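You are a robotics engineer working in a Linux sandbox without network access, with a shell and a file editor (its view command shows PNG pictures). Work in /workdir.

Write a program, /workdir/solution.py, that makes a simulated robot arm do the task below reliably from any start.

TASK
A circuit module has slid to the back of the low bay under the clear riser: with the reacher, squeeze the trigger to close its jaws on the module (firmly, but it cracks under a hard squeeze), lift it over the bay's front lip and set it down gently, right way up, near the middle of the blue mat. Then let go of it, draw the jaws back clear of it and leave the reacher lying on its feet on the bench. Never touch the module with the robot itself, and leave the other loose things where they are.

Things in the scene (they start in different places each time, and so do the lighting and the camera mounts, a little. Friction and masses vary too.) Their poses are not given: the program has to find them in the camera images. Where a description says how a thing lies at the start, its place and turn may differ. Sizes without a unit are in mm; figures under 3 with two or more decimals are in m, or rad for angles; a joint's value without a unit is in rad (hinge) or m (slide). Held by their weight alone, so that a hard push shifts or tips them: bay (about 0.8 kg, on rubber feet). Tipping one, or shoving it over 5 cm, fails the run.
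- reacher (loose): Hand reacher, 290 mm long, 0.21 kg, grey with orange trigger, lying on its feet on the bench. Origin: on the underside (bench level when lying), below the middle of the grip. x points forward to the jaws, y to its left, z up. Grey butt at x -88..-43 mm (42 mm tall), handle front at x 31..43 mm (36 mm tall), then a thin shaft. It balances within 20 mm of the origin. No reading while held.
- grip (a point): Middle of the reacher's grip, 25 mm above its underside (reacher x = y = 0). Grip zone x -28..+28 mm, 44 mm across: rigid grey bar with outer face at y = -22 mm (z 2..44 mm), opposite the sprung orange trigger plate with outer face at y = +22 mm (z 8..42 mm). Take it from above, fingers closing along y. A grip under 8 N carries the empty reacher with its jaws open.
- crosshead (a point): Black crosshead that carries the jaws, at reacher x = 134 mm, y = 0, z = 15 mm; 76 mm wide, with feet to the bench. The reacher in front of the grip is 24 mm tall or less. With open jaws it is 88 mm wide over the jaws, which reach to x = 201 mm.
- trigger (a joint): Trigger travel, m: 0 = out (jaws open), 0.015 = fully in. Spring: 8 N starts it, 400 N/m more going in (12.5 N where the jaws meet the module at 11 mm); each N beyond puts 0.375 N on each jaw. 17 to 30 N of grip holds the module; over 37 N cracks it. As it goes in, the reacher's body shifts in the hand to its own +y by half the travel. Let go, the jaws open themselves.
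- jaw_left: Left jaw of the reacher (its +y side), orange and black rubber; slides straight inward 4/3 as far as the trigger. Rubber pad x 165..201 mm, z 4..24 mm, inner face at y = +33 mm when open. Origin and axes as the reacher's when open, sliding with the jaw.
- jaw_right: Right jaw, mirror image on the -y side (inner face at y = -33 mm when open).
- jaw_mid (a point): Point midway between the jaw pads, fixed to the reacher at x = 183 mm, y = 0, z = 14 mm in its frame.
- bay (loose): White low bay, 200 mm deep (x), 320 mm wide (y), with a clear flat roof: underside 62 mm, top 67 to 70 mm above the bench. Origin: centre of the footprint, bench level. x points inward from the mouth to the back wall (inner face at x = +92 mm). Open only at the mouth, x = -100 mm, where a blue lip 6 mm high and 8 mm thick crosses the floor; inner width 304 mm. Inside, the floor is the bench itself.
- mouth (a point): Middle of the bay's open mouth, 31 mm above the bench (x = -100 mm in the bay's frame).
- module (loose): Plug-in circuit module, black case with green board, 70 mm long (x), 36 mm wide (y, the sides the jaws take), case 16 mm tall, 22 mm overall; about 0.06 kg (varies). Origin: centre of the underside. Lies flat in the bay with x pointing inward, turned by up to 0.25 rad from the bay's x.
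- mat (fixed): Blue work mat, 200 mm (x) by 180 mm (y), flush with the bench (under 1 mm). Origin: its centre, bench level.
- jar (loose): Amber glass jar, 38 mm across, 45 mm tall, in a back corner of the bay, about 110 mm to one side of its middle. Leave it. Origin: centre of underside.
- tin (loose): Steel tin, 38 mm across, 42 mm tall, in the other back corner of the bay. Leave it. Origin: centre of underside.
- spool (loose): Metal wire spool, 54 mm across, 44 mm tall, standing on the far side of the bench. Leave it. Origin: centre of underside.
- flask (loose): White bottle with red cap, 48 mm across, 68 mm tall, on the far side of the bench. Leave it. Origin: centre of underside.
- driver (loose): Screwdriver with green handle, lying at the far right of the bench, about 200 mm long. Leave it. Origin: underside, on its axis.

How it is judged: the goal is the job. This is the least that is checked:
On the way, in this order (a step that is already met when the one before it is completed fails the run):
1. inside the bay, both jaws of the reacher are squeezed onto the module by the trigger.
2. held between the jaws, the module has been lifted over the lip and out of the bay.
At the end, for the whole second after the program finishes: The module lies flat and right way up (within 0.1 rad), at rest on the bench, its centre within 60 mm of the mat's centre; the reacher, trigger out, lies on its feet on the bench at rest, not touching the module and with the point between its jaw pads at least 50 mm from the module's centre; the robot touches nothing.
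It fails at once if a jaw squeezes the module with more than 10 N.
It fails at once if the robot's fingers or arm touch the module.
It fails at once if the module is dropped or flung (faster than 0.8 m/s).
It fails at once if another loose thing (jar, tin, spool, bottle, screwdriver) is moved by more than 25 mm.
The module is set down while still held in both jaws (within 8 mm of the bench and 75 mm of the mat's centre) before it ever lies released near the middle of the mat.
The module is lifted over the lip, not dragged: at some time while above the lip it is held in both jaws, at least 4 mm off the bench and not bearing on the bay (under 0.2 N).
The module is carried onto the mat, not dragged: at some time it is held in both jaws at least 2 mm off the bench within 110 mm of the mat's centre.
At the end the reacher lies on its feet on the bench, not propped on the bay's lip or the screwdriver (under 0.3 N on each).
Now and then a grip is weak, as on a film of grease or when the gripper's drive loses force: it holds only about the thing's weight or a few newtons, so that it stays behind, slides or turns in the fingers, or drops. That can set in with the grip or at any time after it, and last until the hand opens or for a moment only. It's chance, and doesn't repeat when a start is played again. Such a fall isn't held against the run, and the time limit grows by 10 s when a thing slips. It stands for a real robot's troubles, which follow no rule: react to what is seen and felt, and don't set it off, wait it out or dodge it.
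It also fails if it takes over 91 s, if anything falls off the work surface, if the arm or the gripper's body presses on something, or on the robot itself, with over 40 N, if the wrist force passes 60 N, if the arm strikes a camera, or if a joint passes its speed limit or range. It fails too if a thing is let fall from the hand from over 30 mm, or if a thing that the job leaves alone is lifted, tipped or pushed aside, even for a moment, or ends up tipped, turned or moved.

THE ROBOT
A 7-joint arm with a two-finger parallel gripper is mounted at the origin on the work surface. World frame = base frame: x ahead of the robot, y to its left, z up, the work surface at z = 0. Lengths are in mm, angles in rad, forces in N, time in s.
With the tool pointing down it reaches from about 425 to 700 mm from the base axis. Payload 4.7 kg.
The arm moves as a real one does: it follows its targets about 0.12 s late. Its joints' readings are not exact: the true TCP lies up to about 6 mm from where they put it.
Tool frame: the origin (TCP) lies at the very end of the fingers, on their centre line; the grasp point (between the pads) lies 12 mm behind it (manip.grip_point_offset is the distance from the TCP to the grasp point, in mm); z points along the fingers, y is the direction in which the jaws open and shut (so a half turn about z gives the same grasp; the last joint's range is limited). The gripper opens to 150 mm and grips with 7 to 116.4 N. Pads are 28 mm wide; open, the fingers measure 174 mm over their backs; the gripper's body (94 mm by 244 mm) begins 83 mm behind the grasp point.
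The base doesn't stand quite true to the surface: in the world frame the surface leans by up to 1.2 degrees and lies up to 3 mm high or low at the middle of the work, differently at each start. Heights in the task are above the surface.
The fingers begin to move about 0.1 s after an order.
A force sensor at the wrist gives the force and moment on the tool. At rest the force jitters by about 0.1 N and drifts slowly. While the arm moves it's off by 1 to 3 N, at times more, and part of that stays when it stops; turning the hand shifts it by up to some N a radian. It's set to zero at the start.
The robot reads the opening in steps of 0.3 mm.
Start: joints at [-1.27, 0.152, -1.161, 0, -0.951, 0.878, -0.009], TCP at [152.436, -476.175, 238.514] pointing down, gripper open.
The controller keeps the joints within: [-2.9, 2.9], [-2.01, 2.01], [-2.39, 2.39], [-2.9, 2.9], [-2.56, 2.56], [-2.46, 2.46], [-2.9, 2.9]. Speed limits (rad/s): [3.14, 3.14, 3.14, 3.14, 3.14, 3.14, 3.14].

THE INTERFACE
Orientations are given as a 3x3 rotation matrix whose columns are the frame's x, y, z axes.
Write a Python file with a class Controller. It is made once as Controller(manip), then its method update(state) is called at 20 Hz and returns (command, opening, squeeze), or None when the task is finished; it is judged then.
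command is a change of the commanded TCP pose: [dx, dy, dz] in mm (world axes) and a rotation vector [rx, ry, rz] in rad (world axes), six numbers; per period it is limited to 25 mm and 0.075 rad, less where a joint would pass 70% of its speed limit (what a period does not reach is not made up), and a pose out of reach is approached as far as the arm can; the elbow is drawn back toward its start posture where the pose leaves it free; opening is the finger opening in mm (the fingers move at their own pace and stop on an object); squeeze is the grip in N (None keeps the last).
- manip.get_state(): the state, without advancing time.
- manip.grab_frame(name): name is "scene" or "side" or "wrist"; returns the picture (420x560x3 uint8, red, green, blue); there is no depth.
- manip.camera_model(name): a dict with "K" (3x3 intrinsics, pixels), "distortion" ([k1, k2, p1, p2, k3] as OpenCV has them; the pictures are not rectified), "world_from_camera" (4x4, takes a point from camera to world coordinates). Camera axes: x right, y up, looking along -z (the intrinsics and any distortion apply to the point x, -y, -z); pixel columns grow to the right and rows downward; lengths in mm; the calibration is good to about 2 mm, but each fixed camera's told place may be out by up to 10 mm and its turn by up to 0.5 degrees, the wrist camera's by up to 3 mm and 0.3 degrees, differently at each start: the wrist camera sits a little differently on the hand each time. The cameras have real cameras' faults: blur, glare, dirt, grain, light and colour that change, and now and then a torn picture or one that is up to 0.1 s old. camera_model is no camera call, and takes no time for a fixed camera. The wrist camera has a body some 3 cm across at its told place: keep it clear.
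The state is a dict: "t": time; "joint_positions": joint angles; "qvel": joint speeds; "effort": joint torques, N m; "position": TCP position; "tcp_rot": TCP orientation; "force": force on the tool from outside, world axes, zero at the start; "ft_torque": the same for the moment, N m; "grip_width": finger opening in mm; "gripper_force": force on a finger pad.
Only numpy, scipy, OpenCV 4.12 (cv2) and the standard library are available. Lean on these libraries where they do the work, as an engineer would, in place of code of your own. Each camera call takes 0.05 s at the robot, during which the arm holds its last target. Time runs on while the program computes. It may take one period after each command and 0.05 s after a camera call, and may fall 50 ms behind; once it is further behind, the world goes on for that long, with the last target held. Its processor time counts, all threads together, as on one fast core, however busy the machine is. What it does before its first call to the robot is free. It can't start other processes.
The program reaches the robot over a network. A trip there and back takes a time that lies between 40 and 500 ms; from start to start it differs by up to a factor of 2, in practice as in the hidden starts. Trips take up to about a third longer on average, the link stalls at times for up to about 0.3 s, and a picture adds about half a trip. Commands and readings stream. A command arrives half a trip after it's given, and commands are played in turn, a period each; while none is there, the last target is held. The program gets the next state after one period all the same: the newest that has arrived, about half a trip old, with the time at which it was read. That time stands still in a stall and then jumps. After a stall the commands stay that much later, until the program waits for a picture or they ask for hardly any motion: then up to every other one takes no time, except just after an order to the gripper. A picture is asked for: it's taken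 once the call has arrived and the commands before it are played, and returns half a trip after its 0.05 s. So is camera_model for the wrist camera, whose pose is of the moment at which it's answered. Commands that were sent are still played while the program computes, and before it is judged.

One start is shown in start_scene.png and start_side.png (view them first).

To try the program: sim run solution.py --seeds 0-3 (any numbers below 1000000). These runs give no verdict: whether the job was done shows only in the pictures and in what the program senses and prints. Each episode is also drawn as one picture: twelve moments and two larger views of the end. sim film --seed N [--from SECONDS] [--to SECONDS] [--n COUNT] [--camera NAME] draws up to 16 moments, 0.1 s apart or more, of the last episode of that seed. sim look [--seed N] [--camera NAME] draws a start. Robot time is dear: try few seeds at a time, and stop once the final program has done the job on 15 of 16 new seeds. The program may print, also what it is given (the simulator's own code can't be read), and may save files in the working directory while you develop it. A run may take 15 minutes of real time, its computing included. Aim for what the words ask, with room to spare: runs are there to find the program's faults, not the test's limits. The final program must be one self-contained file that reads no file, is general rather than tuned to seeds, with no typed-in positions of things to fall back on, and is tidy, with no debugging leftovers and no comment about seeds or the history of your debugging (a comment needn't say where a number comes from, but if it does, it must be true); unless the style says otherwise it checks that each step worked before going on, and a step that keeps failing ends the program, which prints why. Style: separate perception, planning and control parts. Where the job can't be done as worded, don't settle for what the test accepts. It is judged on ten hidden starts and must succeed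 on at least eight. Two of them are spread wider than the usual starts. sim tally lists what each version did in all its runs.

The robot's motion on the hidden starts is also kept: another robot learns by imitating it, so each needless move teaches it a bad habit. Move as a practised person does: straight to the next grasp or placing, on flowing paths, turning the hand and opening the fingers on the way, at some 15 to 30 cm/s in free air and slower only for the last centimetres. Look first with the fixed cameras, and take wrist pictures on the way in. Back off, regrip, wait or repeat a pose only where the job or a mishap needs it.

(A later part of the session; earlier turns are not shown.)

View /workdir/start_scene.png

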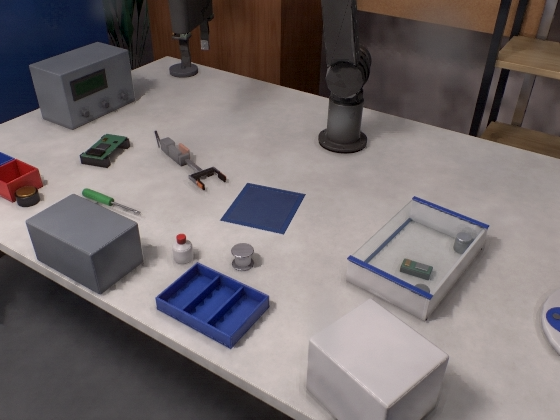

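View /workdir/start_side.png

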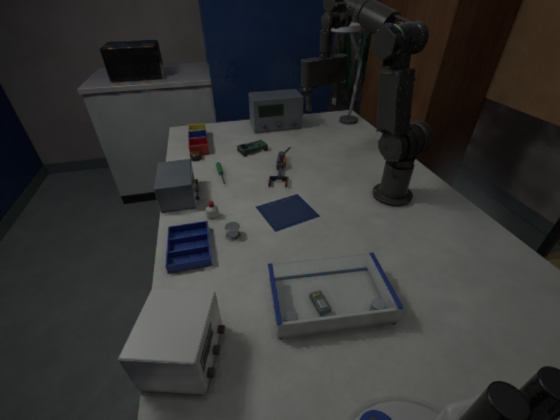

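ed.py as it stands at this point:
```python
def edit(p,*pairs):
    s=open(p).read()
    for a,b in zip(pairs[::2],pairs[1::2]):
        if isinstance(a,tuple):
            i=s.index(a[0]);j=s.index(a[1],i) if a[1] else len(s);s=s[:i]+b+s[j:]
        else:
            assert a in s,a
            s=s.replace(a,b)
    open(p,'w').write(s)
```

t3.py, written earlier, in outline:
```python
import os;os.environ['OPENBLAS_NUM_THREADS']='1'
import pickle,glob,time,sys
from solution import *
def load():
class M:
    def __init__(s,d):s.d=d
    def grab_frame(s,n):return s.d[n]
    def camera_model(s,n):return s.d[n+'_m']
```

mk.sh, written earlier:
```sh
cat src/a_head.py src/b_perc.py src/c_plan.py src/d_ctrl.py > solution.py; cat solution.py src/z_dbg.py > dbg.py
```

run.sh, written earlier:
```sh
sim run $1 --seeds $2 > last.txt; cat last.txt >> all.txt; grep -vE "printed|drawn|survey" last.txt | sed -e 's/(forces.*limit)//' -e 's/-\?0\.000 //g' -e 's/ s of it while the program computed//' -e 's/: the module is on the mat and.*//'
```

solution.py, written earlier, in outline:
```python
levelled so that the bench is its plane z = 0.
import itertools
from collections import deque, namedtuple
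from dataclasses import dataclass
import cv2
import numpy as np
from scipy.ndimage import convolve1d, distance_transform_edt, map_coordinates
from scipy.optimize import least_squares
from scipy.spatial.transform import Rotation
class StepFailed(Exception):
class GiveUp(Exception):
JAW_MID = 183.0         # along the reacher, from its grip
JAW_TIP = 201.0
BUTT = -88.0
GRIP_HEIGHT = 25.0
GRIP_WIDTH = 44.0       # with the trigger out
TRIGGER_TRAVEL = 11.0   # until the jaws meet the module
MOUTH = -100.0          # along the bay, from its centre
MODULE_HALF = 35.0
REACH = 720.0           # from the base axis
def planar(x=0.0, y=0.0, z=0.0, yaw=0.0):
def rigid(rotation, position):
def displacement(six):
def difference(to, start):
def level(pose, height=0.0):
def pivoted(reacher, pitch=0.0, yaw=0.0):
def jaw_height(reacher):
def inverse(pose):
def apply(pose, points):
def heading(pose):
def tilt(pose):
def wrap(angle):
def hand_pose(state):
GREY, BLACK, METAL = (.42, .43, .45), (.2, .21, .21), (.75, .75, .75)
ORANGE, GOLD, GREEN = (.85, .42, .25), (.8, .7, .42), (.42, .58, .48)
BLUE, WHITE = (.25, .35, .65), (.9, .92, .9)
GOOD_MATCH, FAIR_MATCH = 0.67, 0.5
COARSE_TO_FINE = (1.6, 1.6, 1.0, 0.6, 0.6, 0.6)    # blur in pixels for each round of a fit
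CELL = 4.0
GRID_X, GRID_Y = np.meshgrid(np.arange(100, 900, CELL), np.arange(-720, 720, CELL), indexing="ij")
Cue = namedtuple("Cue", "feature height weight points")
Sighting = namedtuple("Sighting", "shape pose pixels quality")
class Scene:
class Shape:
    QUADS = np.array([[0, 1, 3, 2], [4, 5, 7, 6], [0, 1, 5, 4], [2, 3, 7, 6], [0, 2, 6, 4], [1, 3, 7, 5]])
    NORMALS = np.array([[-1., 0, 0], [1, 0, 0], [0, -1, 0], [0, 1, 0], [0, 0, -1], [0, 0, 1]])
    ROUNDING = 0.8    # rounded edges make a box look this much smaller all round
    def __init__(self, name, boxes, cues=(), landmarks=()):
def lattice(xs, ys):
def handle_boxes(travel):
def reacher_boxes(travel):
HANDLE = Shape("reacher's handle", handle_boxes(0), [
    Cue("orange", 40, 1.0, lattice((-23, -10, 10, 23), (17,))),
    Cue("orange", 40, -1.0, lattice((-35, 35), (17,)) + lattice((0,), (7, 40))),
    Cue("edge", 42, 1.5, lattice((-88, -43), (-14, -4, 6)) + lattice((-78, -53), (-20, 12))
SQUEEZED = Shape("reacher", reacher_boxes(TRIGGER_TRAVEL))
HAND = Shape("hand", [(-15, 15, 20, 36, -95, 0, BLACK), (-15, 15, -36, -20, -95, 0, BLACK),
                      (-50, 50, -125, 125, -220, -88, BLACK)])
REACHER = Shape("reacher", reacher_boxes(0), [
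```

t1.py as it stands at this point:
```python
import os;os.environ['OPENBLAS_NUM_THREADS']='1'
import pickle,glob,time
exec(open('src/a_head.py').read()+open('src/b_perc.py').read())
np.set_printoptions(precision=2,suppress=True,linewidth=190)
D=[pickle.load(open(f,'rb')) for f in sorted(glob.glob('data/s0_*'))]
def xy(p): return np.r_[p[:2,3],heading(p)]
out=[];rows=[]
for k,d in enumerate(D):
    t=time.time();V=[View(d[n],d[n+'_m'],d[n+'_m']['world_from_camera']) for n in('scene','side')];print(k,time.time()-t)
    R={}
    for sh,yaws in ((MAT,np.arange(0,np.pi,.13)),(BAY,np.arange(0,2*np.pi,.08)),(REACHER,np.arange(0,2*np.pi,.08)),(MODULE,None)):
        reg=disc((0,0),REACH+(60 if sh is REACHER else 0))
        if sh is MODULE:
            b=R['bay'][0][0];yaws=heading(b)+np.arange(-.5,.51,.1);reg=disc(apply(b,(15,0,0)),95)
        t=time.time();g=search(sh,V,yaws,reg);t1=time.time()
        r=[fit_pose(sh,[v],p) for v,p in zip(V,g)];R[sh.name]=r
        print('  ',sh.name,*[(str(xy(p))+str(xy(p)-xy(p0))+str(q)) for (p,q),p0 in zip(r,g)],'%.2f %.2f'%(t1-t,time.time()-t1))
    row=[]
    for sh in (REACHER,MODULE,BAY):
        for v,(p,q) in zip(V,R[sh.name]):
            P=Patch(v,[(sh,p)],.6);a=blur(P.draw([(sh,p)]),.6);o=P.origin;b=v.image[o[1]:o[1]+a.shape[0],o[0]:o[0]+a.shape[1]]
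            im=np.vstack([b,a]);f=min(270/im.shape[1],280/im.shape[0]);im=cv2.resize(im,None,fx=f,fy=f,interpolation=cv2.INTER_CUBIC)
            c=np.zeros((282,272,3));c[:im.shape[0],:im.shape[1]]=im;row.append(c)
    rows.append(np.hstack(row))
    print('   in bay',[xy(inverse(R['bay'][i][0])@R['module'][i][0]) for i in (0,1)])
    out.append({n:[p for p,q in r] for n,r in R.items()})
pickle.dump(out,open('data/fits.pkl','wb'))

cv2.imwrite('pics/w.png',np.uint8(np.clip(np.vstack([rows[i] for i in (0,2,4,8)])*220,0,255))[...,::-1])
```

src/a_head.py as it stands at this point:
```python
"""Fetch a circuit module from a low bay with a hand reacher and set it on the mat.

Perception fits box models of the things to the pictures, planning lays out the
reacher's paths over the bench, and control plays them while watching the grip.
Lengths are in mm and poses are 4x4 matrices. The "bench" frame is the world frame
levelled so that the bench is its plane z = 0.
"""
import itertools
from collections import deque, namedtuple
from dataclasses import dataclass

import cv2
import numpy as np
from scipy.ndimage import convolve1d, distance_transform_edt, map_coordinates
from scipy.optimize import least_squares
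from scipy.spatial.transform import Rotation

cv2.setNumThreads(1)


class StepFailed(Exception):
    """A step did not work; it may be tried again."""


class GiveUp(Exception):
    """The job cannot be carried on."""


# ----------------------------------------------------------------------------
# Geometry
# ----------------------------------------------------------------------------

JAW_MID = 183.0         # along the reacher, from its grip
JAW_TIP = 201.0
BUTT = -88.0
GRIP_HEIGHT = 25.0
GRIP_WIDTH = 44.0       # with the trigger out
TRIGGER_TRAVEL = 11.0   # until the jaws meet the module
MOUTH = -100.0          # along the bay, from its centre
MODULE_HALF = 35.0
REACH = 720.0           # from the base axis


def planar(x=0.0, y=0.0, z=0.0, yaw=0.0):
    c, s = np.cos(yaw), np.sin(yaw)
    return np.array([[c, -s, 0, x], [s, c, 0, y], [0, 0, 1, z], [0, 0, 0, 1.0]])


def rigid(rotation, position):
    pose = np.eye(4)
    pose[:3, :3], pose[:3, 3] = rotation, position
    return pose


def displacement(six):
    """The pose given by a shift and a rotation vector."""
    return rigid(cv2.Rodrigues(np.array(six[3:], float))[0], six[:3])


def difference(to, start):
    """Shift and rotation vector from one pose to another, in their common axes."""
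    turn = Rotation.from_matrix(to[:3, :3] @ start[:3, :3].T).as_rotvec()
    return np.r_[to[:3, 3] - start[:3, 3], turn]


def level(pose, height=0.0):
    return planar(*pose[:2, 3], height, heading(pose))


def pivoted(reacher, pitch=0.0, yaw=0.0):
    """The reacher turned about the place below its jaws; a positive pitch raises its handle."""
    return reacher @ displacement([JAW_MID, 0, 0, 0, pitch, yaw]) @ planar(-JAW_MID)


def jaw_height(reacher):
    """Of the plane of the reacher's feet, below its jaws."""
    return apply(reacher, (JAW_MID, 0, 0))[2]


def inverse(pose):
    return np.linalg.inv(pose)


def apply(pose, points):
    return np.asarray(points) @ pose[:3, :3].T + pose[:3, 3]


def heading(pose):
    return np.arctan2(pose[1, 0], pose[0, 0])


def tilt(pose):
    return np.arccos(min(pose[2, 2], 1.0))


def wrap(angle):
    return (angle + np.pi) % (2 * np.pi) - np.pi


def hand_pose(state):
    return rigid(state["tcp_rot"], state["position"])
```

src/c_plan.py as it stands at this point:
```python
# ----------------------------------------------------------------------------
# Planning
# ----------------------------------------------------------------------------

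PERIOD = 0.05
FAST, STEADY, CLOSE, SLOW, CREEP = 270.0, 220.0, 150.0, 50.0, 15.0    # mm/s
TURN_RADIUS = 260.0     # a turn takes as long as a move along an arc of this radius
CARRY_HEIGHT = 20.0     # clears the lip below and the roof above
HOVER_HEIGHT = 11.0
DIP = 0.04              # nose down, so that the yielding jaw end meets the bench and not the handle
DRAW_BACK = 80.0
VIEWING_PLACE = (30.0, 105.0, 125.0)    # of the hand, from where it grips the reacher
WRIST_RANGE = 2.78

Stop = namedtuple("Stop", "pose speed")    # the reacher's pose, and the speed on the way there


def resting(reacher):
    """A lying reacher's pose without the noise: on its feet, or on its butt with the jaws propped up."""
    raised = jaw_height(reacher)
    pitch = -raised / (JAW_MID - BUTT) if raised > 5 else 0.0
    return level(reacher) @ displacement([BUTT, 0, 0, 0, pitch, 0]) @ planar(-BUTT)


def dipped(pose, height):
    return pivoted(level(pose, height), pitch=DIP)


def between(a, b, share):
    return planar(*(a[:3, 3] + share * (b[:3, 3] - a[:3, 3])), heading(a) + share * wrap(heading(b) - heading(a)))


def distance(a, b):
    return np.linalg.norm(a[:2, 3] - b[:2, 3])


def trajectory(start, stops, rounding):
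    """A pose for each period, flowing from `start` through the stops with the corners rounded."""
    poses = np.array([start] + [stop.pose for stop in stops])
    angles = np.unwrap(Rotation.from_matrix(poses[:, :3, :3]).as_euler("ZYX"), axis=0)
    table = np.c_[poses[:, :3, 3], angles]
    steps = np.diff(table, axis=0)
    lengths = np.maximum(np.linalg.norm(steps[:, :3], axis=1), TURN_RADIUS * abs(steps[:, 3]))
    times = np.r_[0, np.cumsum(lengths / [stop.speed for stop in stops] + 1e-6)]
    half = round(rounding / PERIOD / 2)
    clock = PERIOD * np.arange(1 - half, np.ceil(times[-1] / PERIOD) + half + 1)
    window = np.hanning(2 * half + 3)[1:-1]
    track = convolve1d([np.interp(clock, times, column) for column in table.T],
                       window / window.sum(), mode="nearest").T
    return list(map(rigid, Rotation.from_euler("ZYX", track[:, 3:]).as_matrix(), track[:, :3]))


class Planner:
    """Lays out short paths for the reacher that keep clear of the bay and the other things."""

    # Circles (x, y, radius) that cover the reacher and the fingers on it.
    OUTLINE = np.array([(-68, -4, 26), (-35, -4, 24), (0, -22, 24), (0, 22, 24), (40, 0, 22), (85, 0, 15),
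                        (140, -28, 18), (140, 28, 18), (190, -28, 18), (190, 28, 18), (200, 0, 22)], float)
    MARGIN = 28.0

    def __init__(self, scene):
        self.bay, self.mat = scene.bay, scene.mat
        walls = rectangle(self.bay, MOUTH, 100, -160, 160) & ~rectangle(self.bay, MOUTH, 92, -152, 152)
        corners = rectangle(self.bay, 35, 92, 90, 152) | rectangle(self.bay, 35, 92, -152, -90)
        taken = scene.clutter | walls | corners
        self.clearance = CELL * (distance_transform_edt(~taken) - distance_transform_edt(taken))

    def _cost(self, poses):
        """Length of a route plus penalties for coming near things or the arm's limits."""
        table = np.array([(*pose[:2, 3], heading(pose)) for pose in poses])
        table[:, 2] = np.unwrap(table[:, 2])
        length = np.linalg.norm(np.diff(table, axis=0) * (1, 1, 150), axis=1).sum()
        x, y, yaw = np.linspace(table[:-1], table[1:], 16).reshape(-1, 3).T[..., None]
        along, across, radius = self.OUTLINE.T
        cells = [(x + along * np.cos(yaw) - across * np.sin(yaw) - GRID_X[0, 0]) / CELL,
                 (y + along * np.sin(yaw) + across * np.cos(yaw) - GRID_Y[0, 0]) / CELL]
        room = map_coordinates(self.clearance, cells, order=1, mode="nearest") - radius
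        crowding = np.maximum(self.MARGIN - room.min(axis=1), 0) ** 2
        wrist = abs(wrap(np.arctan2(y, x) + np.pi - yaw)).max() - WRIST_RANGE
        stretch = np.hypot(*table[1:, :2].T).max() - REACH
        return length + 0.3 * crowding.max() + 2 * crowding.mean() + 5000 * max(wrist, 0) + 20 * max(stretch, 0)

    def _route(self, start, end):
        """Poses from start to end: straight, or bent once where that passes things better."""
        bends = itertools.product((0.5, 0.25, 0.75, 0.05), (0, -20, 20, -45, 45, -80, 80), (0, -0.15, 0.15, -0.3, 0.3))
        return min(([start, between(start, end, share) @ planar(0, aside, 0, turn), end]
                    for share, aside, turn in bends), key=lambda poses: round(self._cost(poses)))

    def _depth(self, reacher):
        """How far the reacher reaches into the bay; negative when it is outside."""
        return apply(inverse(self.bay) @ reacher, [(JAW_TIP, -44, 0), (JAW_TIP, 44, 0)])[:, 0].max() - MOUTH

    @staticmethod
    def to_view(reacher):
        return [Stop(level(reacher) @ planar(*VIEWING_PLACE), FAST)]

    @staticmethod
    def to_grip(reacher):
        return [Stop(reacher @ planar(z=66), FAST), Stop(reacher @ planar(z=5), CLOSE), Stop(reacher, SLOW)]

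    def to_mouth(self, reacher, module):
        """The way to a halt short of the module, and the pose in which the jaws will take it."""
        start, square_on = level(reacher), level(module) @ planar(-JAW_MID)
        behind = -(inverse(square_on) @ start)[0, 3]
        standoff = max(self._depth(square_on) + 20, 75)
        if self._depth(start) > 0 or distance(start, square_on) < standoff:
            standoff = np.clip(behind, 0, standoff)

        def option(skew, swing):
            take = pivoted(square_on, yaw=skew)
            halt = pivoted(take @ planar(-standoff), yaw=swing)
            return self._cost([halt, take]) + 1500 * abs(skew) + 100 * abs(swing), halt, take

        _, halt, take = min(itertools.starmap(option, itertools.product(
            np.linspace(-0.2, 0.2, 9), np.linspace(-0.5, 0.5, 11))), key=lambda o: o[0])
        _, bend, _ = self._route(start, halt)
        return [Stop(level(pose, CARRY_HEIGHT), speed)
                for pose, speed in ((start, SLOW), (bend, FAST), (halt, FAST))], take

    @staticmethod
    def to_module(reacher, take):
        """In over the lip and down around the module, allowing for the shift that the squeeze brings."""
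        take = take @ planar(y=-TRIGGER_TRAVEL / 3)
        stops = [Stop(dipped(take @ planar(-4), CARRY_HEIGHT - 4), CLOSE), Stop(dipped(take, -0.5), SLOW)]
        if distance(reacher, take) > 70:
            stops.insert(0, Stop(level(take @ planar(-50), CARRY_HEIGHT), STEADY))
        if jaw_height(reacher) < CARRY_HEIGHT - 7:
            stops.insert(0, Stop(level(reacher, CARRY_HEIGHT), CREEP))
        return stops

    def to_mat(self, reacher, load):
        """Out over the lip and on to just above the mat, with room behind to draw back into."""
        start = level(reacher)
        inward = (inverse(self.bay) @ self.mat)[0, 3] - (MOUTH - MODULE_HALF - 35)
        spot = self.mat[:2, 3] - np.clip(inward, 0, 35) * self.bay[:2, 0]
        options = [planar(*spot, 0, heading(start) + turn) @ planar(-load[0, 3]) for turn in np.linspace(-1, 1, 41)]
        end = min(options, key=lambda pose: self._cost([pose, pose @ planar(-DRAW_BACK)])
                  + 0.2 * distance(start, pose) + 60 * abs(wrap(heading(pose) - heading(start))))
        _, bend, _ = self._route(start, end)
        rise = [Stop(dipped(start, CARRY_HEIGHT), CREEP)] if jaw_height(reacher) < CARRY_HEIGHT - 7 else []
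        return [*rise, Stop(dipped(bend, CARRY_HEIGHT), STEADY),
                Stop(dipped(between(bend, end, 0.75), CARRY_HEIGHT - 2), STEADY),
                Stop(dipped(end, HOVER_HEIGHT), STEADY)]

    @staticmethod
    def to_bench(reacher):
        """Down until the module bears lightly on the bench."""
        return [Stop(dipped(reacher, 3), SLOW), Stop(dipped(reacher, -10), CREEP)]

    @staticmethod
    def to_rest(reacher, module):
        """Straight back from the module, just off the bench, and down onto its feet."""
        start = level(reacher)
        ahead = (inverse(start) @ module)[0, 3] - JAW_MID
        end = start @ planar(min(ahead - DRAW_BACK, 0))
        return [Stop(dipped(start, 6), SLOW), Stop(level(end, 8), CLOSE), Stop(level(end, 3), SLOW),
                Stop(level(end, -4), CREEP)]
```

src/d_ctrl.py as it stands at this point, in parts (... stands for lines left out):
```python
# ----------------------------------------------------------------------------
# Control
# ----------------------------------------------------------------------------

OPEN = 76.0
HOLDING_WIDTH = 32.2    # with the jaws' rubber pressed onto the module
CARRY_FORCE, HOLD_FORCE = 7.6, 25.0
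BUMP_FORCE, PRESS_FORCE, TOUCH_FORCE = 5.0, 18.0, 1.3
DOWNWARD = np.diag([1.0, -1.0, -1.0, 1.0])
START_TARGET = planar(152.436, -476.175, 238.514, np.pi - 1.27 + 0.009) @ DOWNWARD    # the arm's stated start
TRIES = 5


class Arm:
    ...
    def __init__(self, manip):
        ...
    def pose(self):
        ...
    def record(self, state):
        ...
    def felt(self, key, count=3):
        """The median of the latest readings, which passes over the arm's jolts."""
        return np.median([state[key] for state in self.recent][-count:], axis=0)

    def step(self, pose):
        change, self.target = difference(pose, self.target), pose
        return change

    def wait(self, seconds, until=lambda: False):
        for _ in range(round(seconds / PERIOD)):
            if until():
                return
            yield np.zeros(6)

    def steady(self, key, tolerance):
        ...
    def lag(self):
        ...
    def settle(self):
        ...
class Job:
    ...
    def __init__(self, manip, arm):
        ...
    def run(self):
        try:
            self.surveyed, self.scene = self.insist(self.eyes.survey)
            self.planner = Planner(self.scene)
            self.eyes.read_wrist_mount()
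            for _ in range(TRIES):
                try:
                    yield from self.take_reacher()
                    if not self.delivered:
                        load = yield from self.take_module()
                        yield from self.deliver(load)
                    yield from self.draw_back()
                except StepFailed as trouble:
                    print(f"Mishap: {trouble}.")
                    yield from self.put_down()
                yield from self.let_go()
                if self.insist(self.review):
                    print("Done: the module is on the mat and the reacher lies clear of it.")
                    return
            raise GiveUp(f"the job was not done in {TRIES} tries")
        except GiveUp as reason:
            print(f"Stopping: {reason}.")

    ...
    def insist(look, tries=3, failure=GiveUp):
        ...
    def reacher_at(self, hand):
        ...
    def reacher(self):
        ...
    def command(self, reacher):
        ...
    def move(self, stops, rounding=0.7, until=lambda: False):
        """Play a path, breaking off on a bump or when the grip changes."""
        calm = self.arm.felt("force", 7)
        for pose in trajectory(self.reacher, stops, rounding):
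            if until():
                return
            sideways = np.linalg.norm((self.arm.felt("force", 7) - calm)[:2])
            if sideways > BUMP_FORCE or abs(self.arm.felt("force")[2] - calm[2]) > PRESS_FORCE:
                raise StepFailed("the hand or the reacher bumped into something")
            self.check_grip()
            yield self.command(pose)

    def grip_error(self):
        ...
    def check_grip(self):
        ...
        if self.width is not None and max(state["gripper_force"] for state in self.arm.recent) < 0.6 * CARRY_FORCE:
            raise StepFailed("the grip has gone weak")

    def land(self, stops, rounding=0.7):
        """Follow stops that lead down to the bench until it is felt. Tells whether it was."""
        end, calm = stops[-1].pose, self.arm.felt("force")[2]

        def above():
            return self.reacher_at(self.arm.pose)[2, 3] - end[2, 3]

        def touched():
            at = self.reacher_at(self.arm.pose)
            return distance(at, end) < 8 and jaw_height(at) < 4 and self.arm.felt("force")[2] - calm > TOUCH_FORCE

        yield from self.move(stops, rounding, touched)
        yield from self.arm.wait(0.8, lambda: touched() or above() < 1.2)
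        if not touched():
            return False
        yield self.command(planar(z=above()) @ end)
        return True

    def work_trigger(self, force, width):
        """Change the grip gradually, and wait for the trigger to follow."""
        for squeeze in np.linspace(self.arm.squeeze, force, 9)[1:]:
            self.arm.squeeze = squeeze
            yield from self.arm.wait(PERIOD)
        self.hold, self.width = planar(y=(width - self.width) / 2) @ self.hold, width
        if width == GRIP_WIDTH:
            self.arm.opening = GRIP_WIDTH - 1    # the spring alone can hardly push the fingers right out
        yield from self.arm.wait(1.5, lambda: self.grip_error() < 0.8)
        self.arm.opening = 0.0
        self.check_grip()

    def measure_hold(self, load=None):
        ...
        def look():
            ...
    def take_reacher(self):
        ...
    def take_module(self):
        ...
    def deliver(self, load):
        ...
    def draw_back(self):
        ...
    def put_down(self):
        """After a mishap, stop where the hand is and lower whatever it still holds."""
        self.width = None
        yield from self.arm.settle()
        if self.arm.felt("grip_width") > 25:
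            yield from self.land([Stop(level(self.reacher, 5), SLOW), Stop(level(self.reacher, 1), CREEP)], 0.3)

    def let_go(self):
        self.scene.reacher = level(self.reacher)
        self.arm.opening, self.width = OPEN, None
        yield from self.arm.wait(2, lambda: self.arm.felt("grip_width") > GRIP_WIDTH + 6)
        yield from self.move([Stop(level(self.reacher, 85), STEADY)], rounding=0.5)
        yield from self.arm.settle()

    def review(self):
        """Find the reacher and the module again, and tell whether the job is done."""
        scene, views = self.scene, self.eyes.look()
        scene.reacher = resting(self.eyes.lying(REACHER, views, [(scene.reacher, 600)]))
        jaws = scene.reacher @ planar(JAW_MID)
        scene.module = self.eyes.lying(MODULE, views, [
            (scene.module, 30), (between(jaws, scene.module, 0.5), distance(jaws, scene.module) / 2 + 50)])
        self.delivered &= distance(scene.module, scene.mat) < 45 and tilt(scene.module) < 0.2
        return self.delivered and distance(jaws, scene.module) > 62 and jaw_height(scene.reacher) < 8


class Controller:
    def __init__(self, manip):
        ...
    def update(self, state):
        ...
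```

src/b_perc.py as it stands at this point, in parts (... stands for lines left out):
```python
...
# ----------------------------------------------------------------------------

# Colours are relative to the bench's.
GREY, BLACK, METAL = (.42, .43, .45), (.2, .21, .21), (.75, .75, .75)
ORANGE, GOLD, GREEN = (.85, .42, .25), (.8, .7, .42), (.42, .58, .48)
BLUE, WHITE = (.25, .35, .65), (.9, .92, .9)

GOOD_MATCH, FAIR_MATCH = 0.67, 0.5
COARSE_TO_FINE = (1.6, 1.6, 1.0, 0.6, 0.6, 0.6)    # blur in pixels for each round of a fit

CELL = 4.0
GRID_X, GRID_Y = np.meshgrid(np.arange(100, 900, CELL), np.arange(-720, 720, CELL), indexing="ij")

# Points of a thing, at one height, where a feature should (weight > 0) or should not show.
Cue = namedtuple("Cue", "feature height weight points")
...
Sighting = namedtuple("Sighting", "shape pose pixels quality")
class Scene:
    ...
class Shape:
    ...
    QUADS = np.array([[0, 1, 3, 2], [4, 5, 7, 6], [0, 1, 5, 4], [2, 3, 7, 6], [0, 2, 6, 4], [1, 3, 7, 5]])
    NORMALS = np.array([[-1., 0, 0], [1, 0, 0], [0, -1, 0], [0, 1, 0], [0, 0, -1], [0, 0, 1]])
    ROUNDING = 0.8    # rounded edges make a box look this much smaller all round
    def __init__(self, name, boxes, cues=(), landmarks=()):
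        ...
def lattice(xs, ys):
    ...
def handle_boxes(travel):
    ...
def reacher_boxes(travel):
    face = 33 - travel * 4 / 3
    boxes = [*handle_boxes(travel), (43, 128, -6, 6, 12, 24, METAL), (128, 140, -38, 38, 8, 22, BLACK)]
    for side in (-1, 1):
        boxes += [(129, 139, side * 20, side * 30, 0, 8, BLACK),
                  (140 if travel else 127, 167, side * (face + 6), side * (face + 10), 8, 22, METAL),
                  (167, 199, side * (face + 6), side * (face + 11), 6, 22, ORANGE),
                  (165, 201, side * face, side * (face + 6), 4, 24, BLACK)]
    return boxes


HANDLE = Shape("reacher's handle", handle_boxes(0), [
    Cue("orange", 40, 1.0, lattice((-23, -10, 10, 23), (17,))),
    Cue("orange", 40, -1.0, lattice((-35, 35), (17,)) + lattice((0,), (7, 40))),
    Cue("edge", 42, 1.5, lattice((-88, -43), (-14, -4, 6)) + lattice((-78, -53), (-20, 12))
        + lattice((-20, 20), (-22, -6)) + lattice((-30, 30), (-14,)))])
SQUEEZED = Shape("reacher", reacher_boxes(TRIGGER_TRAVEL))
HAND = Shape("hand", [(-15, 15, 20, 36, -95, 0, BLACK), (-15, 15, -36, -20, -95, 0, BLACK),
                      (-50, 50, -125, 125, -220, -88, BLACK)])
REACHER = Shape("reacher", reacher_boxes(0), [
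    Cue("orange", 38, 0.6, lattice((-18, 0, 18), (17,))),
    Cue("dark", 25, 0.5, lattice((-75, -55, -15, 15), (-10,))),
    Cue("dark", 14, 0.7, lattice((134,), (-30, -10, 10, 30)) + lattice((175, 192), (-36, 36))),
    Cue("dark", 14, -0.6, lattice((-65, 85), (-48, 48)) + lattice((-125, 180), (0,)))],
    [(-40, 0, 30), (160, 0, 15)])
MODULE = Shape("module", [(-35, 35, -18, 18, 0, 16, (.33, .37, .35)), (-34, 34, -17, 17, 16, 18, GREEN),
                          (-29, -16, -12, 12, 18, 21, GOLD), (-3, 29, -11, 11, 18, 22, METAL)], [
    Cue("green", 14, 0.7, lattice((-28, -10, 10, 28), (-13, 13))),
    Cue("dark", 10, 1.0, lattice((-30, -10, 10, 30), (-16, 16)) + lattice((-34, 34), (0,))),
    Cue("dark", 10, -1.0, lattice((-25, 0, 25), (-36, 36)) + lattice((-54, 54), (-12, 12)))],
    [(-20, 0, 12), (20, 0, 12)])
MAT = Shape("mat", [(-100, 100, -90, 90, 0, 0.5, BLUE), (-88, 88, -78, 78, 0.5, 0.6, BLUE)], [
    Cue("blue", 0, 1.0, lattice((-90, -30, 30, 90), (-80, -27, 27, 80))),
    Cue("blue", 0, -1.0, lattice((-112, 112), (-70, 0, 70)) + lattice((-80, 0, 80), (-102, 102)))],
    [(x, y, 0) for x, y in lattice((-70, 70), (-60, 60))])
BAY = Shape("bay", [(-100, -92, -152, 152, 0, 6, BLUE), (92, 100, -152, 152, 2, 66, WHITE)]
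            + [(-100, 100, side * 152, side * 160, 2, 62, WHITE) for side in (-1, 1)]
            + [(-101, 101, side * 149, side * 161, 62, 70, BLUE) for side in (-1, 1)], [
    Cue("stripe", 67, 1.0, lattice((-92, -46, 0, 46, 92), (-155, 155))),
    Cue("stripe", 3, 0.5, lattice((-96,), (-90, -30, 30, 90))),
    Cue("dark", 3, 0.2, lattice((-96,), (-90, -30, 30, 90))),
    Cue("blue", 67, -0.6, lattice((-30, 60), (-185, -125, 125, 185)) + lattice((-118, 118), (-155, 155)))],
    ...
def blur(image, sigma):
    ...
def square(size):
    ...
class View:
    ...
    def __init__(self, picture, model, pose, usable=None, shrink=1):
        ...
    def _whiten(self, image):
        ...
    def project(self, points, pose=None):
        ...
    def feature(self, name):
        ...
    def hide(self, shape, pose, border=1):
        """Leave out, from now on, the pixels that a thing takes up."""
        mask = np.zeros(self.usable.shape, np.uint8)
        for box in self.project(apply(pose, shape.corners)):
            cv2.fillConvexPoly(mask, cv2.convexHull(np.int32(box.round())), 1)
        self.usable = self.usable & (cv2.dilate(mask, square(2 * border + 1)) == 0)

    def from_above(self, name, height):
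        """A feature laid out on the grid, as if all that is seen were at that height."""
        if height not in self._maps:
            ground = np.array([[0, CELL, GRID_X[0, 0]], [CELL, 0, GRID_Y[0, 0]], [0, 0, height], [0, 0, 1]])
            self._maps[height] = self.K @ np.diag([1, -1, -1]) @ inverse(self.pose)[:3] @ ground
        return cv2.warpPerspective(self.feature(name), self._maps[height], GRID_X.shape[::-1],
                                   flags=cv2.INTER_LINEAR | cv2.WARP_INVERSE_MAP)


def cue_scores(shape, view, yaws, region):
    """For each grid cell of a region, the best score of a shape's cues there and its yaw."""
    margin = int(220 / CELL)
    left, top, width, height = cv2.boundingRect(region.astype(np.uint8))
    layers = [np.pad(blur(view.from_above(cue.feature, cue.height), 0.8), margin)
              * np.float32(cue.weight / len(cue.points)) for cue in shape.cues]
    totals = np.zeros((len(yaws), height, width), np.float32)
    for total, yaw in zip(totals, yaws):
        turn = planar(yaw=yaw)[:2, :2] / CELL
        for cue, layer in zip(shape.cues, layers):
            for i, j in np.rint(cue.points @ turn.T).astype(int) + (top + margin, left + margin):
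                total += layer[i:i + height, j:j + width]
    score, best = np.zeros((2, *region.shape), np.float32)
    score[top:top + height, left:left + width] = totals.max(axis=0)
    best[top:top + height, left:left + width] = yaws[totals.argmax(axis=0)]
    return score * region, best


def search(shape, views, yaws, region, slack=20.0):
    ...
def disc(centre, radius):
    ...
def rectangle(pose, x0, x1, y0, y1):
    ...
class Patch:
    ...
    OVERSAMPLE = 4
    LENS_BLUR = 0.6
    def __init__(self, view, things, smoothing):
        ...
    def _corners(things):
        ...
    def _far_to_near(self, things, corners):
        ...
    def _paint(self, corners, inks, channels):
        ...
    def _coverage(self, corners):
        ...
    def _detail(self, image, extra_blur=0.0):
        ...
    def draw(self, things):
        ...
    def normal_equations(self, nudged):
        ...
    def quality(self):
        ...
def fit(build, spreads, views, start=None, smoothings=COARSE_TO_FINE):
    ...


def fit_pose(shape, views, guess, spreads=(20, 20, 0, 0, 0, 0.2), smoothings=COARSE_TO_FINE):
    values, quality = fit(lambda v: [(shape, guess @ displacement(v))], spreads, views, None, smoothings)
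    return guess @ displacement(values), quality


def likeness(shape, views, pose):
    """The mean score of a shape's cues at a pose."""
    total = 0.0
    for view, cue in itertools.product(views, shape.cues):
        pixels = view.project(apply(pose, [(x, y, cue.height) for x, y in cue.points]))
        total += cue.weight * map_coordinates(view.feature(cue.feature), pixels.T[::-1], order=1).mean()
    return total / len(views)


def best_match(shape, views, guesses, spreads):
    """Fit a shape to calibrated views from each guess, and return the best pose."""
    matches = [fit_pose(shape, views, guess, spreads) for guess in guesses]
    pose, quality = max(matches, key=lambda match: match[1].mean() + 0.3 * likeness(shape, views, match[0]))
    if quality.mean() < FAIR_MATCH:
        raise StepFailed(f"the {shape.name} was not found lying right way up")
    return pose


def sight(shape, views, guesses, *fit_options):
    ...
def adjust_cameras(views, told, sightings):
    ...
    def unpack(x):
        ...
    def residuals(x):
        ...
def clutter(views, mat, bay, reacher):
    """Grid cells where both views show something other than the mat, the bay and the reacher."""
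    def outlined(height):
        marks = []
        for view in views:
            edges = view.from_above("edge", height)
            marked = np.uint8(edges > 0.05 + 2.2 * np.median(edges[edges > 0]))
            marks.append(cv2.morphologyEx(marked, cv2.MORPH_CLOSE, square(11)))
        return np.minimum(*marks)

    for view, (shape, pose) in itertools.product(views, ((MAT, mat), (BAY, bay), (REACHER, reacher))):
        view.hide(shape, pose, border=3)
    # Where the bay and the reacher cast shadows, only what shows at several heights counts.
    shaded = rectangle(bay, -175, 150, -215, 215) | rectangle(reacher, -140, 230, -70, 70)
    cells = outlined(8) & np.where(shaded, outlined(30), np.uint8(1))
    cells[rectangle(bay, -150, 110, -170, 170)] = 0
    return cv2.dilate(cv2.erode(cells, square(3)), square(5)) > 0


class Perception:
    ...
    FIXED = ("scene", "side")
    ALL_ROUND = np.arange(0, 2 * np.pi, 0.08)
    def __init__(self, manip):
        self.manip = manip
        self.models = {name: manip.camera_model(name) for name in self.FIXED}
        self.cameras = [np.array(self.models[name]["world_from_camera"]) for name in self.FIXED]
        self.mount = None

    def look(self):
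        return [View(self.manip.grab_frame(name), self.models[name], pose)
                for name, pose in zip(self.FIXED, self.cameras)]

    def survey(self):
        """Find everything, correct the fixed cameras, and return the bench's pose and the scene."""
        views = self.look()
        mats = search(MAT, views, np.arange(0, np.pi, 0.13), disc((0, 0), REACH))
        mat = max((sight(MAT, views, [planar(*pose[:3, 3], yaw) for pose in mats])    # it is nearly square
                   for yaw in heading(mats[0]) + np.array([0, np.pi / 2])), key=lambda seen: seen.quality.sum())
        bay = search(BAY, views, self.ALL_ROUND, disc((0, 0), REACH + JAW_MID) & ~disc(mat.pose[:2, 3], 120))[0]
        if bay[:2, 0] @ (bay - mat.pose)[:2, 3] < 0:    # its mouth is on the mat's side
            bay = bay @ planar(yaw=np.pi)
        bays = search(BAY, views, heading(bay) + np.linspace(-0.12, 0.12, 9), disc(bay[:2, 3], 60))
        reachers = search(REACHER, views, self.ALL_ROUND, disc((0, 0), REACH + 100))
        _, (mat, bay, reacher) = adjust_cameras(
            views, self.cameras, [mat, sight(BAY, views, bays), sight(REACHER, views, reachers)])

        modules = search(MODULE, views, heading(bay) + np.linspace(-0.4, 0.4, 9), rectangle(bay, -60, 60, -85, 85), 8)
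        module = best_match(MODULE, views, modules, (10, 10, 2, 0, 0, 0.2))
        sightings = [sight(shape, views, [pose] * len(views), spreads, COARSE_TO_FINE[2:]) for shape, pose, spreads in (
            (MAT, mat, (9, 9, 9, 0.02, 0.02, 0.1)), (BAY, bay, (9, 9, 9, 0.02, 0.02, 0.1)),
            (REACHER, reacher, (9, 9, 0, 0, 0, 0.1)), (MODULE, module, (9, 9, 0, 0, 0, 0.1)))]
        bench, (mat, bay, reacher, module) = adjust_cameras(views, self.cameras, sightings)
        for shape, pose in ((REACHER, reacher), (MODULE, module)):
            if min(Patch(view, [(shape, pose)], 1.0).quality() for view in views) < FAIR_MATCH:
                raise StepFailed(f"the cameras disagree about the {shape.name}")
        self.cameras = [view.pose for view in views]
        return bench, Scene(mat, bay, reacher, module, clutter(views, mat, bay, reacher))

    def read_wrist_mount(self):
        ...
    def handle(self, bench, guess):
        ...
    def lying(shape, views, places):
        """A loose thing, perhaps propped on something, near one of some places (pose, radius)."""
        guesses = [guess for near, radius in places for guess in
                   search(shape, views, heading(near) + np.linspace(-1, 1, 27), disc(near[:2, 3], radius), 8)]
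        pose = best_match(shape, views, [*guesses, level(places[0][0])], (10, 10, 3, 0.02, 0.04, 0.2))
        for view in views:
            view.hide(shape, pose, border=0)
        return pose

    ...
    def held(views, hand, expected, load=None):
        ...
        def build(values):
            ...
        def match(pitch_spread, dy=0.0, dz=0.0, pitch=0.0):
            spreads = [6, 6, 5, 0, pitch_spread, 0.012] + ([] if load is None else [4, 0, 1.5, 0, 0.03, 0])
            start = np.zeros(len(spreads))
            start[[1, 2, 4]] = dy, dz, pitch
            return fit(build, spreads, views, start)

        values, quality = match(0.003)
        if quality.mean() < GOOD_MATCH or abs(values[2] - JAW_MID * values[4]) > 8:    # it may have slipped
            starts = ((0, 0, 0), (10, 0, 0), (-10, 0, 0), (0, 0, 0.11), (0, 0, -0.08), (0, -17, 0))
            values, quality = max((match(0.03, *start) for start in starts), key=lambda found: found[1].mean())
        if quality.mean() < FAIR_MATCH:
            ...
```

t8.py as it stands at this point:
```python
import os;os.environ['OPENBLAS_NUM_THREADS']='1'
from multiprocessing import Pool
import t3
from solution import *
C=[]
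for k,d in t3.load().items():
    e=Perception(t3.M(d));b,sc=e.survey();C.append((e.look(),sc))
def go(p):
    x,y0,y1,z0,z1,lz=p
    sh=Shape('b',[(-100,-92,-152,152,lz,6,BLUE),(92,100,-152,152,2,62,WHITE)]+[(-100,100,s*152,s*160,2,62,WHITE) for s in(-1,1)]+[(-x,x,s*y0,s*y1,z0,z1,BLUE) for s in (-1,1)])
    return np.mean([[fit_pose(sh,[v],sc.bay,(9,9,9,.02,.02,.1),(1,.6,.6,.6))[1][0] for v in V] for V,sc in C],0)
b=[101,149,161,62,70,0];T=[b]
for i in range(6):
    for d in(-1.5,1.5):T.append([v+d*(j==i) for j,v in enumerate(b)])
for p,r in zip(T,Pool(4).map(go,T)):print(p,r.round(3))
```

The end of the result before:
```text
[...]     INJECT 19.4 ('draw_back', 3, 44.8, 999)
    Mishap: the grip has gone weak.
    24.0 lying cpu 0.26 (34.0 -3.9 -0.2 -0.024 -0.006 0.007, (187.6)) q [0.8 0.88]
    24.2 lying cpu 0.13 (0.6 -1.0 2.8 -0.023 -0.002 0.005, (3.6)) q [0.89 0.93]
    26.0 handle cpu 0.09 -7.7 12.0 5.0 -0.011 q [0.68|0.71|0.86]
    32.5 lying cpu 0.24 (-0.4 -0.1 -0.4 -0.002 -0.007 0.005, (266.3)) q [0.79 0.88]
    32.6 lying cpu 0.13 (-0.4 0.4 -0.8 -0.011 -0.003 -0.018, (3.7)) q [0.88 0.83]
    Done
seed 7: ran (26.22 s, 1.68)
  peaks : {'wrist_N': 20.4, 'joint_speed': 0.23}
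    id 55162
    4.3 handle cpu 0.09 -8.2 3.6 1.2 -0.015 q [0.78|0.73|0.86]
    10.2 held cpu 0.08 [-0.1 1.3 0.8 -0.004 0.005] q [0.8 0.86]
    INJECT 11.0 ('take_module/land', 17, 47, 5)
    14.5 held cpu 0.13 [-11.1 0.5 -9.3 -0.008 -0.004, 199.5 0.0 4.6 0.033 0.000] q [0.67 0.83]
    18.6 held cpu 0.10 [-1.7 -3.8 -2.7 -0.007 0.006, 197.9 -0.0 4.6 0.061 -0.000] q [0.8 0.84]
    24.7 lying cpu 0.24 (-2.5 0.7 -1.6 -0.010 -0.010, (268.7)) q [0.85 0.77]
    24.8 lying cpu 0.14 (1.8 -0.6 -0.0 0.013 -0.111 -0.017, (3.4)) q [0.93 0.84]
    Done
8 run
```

```bash
cd /workdir; python3 - <<'E'
from ed import edit
edit('src/a_head.py',"from dataclasses","from contextlib import suppress\nfrom dataclasses")
edit('src/c_plan.py',"level(end, -4)","level(end, -2.5)")
edit('src/d_ctrl.py',
"CARRY_FORCE, HOLD_FORCE = 7.6, 25.0","CARRY_FORCE, LEAST_HOLD_FORCE, HOLD_FORCE = 7.6, 17.0, 24.0",
"BUMP_FORCE, PRESS_FORCE, TOUCH_FORCE = 5.0, 18.0, 1.3","TOUCH_FORCE, BUMP_FORCE, PRESS_FORCE = 1.3, 5.0, 12.0",
'''                    yield from self.put_down()
                yield from self.let_go()
''','''                    with suppress(StepFailed):
                        yield from self.put_down()
                with suppress(StepFailed):
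                    yield from self.let_go()
''',
('            sideways = ','            self.check_grip()\n            yield self.command(pose)'),'''            if self.arm.felt("force")[2] - calm[2] > PRESS_FORCE:
                yield self.arm.ease_off()
                raise StepFailed("the hand or the reacher came down on something")
            if np.linalg.norm((self.arm.felt("force", 7) - calm)[:2]) > BUMP_FORCE:
                raise StepFailed("the hand or the reacher bumped into something")
''',
'''    def wait(self''','''    def ease_off(self):
        """Raise the target to the height at which the hand was stopped."""
        return self.step(planar(z=np.clip(self.pose[2, 3] - self.target[2, 3], 0, 20)) @ self.target)

    def wait(self''',
('        def above():','    def work_trigger'),'''        def touched():
            at = self.reacher_at(self.arm.pose)
            expected = distance(at, end) < 8 and jaw_height(at) < 4
            return self.arm.felt("force")[2] - calm > (TOUCH_FORCE if expected else BUMP_FORCE)

        yield from self.move(stops, rounding, touched)
        yield from self.arm.wait(0.8, lambda: touched() or self.reacher_at(self.arm.pose)[2, 3] < end[2, 3] + 1.2)
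        if not touched():
            return False
        yield self.arm.ease_off()
        if distance(self.reacher, end) > 8:
            raise StepFailed("the reacher met the bench short of its place")
        return True

''',
('        """After a mishap, stop','    def let_go'),'''        """After a mishap, lower whatever the hand still holds: slowly and loosely, as it may hang low."""
        self.width = None
        yield from self.arm.settle()
        width = self.arm.felt("grip_width")
        self.arm.squeeze = min(self.arm.squeeze, LEAST_HOLD_FORCE if abs(width - HOLDING_WIDTH) < 2 else CARRY_FORCE)
        if width > 25 and self.reacher[2, 3] < 2 * CARRY_HEIGHT and self.arm.opening < OPEN:
            yield from self.land([Stop(level(self.reacher), CREEP)], rounding=0.3)

''')
E
sh mk.sh; cat > tear.py <<'E'
import pickle,glob,numpy as np,cv2
n=0;o=[]
for f in glob.glob('data/r_*')+glob.glob('keep/r_*'):
    P=pickle.load(open(f,'rb'))['pics']
    for cam in('scene','side'):
        I=[np.float32(p[1]).mean(2) for p in P if p[0]==cam]
        S=np.array([[cv2.phaseCorrelate(I[0][y:y+60].copy(),i[y:y+60].copy(),cv2.createHanningWindow((560,60),5))[0] for y in range(0,420,60)] for i in I]);S-=np.median(S,0);n+=len(I)
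        o+=list(abs(np.median(S,1)).max(1))
        for k,s in enumerate(S):
            if (abs(s).max(1)>.8).sum()>1: print(f,cam,k,s[:,0].round(1),s[:,1].round(1))
print(n,np.percentile(o,[50,90,99]))
E
python3 tear.py | tail -20; cat > plan.txt <<'E'
{'78624':('deliver/move',14,45,6),'96020':('deliver/move',30,45,4),'85206':('deliver/land',1,45,4),'55162':('deliver/move',18,44.5,999)}
E
sh run.sh inj.py 4-7 | grep -vE "held|handle"| cut -c1-170
```

```text
384 [0.00987121 0.03573776 0.08936557]
seed 4: ran (39.27 s, 2.38)
  peaks : {'wrist_N': 15.88, 'joint_speed': 0.34}
    id 96020
    INJECT 15.1 ('deliver/move', 30, 45, 4)
    Mishap: the fingers are 44.2 mm apart, not 32 mm.
    19.1 lying cpu 0.25 (9.5 -10.3 -0.3 -0.010 0.002 0.009, (72.4)) q [0.85 0.79]
    19.2 lying cpu 0.14 (-237.4 -86.5 0.2 -0.019 -0.016 0.565, (167.9)) q [0.94 0.89]
    37.8 lying cpu 0.23 (-0.8 -1.3 -0.3 0.001 0.002 0.023, (265.2)) q [0.81 0.83]
    37.9 lying cpu 0.13 (0.7 1.4 1.9 -0.010 -0.014 0.009, (1.4)) q [0.92 0.77]
    Done
seed 5: ran (36.93 s, 2.67)
  peaks : {'wrist_N': 22.99, 'joint_speed': 0.27}
    id 78624
    INJECT 14.1 ('deliver/move', 14, 45, 6)
    Mishap: the fingers are 43.3 mm apart, not 32 mm.
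    17.4 lying cpu 0.26 (42.2 7.4 -0.3 0.006 -0.018 0.023, (97.8)) q [0.72 0.7 ]
    17.5 lying cpu 0.14 (-62.9 -31.1 2.3 -0.006 0.037 -0.124, (118.2)) q [0.8 0.9]
    35.4 lying cpu 0.22 (0.1 -0.7 -0.9 0.005 -0.012 -0.016, (262.3)) q [0.78 0.87]
    35.6 lying cpu 0.13 (2.4 -1.6 1.1 -0.008 -0.085 -0.017, (3.6)) q [0.65 0.59]
    Done
seed 6: ran (40.74 s, 2.42)
  peaks : {'wrist_N': 37.26, 'joint_speed': 0.24}
    id 85206
    INJECT 17.5 ('deliver/land', 1, 45, 4)
    Mishap: the fingers are 39.0 mm apart, not 32 mm.
    22.5 lying cpu 0.25 (3.9 -2.3 0.0 -0.011 -0.004 -0.013, (184.9)) q [0.75 0.82]
    22.7 lying cpu 0.14 (-357.5 -95.5 0.6 -0.022 0.016 -0.025, (10.4)) q [0.87 0.94]
    39.2 lying cpu 0.22 (2.2 -2.4 -0.3 -0.006 -0.002 -0.012, (261.1)) q [0.81 0.89]
    39.4 lying cpu 0.13 (0.4 -1.0 0.5 -0.024 -0.002 -0.013, (0.3)) q [0.87 0.83]
    Done
seed 7: ran (41.65 s, 2.52)
  peaks : {'wrist_N': 10.82, 'joint_speed': 0.23}
    id 55162
    INJECT 15.9 ('deliver/move', 18, 44.5, 999)
    Mishap: the fingers are 43.3 mm apart, not 32 mm.
    21.4 lying cpu 0.28 (47.7 -6.3 -1.1 -0.001 -0.002 0.007, (58.6)) q [0.74 0.72]
    21.6 lying cpu 0.15 (-116.3 -1.1 2.5 -0.026 -0.045 0.055, (264.1)) q [0.81 0.72]
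    40.1 lying cpu 0.24 (-5.0 1.6 -1.7 -0.001 -0.009 -0.009, (269.0)) q [0.82 0.78]
    40.3 lying cpu 0.13 (-2.1 2.2 -2.2 0.008 -0.007 0.011, (3.2)) q [0.9 0.85]
    Done
4 run
```

```bash
cd /workdir; python3 - <<'E'
from ed import edit
edit('src/b_perc.py',
('BAY = Shape(','    Cue("stripe", 67'),'''WALL_BOXES = ([(92, 100, -152, 152, 2, 64, WHITE)]
              + [(-100, 100, side * 152, side * 160, 2, 62, WHITE) for side in (-1, 1)]
              + [(-101, 101, side * 149, side * 161, 62, 70, BLUE) for side in (-1, 1)])
WALLS = Shape("bay's walls", WALL_BOXES)
BAY = Shape("bay", [(-100, -92, -152, 152, 0, 6, BLUE), *WALL_BOXES], [
''',
"    if quality.mean() < FAIR_MATCH:\n        raise StepFailed(f\"the {shape.name} was not found lying","    if not convincing(quality):\n        raise StepFailed(f\"the {shape.name} was not found lying",
"        if quality.mean() < FAIR_MATCH:\n            raise StepFailed(\"the reacher is not","        if not convincing(quality):\n            raise StepFailed(\"the reacher is not",
'def likeness','''def convincing(quality):
    """Whether the views match fairly on the whole, or one clearly while another is obstructed."""
    return np.mean(quality) > FAIR_MATCH or max(quality) > CLEAR_MATCH


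def likeness''',"GOOD_MATCH, FAIR_MATCH = 0.67, 0.5","CLEAR_MATCH, GOOD_MATCH, FAIR_MATCH = 0.78, 0.67, 0.5",
"        self.mount = None\n","        self.mount = self.bay = None\n",
('        return [View(self.manip.grab_frame','    def survey'),'''        views = [View(self.manip.grab_frame(name), self.models[name], pose)
                 for name, pose in zip(self.FIXED, self.cameras)]
        return views if self.bay is None else without(views, WALLS, self.bay)

''',
('    def hide(','    def from_above'),'',
'def cue_scores','''def without(views, shape, pose, border=0):
    """Copies of the views that leave out the pixels which a thing takes up."""
    views = [copy(view) for view in views]
    for view in views:
        mask = np.zeros(view.usable.shape, np.uint8)
        for box in view.project(apply(pose, shape.corners)):
            cv2.fillConvexPoly(mask, cv2.convexHull(np.int32(box.round())), 1)
        view.usable = view.usable & (cv2.dilate(mask, square(2 * border + 1)) == 0)
    return views


def cue_scores''',
('    for view, (shape, pose) in itertools.product(views','    # Where the bay'),'''    for shape, pose in ((MAT, mat), (BAY, bay), (REACHER, reacher)):
        views = without(views, shape, pose, border=3)
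''',
('        modules = search(MODULE','        return bench, Scene'),'''        unwalled = without(views, WALLS, bay)
        floor = rectangle(bay, -60, 60, -85, 85)
        modules = search(MODULE, unwalled, heading(bay) + np.linspace(-0.4, 0.4, 9), floor, slack=8)
        module = best_match(MODULE, unwalled, modules, (10, 10, 2, 0, 0, 0.2))

        # Now that the views nearly agree, refine each sighting and adjust the cameras once more.
        free, flat = (9, 9, 9, 0.02, 0.02, 0.1), (9, 9, 0, 0, 0, 0.1)
        sightings = [sight(shape, seen_in, [pose] * len(seen_in), spreads, COARSE_TO_FINE[2:])
                     for shape, seen_in, pose, spreads in (
                         (MAT, unwalled, mat, free), (BAY, views, bay, free),
                         (REACHER, views, reacher, flat), (MODULE, unwalled, module, flat))]
        bench, (mat, bay, reacher, module) = adjust_cameras(views, self.cameras, sightings)
        for shape, pose in ((MAT, mat), (BAY, bay), (REACHER, reacher), (MODULE, module)):
            if not convincing([Patch(view, [(shape, pose)], 1.0).quality() for view in views]):
                raise StepFailed(f"the cameras disagree about the {shape.name}")
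        self.cameras, self.bay = [view.pose for view in views], bay
''',
('        pose = best_match(shape, views, [*guesses','    @staticmethod\n    def held'),'''        return best_match(shape, views, [*guesses, level(places[0][0])], (10, 10, 3, 0.02, 0.04, 0.2))

''',"radius), 8)]","radius), slack=8)]",
'''        for view in views:
            view.hide(HAND, hand, border=0)
''','''        views = without(views, HAND, hand)
''')
edit('src/a_head.py',"from dataclasses","from copy import copy\nfrom dataclasses","REACH = 720.0           # from the base axis","NEAREST, REACH = 340.0, 720.0    # of the hand, from the base axis")
edit('src/d_ctrl.py',"lying(MODULE, views, [","lying(MODULE, without(views, REACHER, reacher), [",
"        scene.reacher = resting(self.eyes.lying(REACHER, views, [(scene.reacher, 600)]))\n","        reacher = self.eyes.lying(REACHER, views, [(scene.reacher, 600)])\n        scene.reacher = resting(reacher)\n")
edit('src/c_plan.py',('        stretch = ','    def _route'),'''        radii = np.hypot(*table.T[:2])
        limits = np.maximum([wrist, radii[1:].max() - REACH, NEAREST - radii.min()], 0) @ (5000, 20, 3)
        return length + 0.3 * crowding.max() + 2 * crowding.mean() + limits

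''',"np.linspace(-0.5, 0.5, 11)","np.linspace(-0.6, 0.6, 13)")
E
sh mk.sh; cat > t10.py <<'E'
import os;os.environ['OPENBLAS_NUM_THREADS']='1'
from multiprocessing import Pool
import t3
from solution import *
D=t3.load()
def go(k):
    d=D[k];e=Perception(t3.M(d));b,sc=e.survey();rng=np.random.default_rng(int(k));o=[];V=e.look()
    q=min(Patch(v,[(MODULE,sc.module)],1.).quality() for v in V)
    for mode in('noise','blur','haze','cal','occ'):
        x=dict(d)
        for n,v in zip(('scene','side'),V):
            im=np.float32(d[n])
            if mode=='noise': im=im*.6*rng.uniform(.75,1.25,3)+rng.normal(0,4,im.shape)
            if mode=='blur': im=blur(im,.9)*1.25
            if mode=='haze': im=im*.7+.45*im.mean()
            if mode=='cal': x[n+'_m']=dict(d[n+'_m'],world_from_camera=d[n+'_m']['world_from_camera']@displacement(rng.uniform(-1,1,6)*([6]*3+[.005]*3)))
            if mode=='occ' and n=='scene': cv2.fillConvexPoly(im,np.int32(v.project(apply(sc.module,[(0,0,0),(200,-60,0),(100,-250,0),(-90,-200,0)]))),(np.median(im[200:300,200:400],(0,1))*1.05).tolist())
            x[n]=np.uint8(np.clip(im,0,255))
        try:
            _,s=Perception(t3.M(x)).survey();f=lambda s,n:inverse(s.bay)@getattr(s,n)
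            o.append([distance(f(s,'module'),f(sc,'module')),100*abs(wrap(heading(s.module)-heading(sc.module))),distance(f(s,'reacher'),f(sc,'reacher'))])
        except StepFailed as ex: print(k,mode,ex);o.append([99]*3)
        if max(o[-1][:2])>6 or o[-1][2]>12: print(k,mode,np.round(o[-1]))
    if q<.75:print(k,'module q',q)
    return o
r=np.array(Pool(4).map(go,D));print(len(r),np.percentile(r,90,axis=0).round(1))
E
python3 t10.py; cat pbase.txt > probe2.py; cat >> probe2.py <<'E'
class Controller(Base):
    name='data/p2.pkl'
    def run(s):
        s.p=np.array([152.436,-476.175,238.514]);s.R=down(1.8806);s.op=44
        for p,y in [((600,-460,75),1.55),((280,0,35),1.4),((260,200,30),1.0),((260,260,30),.85)]:
            yield from s.go(p,y,300); yield from s.wait(.6); print(p,(s.st['position']-p).round(1),Ro.from_matrix(s.st['tcp_rot']@s.R.T).as_rotvec().round(3),s.st['joint_positions'].round(2))
E
sim run probe2.py --seeds 1
```

```text
82712 module q 0.62323105
36 [[0.7 0.5 1.4]
 [0.8 0.9 3.1]
 [0.2 0.4 1.4]
 [0.6 0.5 2.5]
 [1.7 0.7 1.9]]
seed 1: ran (10.32 s)
  peaks (forces smoothed over 0.04 s; joint_speed as a share of its limit): {'wrist_N': 7.26, 'joint_speed': 0.51}
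  printed:
    (600, -460, 75) [ 0.5  2.1 -0.5] [0.002 0.002 0.001] [-0.66  0.97 -0.46  0.   -0.56  1.15  0.93]
    (280, 0, 35) [ 0.3 -0.1  0.2] [-0.001 -0.001  0.001] [-0.02 -0.4  -2.12 -0.   -1.02  0.41  1.73]
    (260, 200, 30) [-0.1 -0.7 -0.5] [-0.001 -0.    -0.001] [ 0.64 -0.25 -2.02 -0.   -0.94  0.42  2.78]
    (260, 260, 30) [ 14.2 -20.9  -0.8] [0.032 0.028 0.034] [ 0.65 -0.06 -1.84  0.04 -1.19  0.18  2.9 ]
seed 1 drawn, picture: /workdir/pics/film_81_1.png
1 run
```

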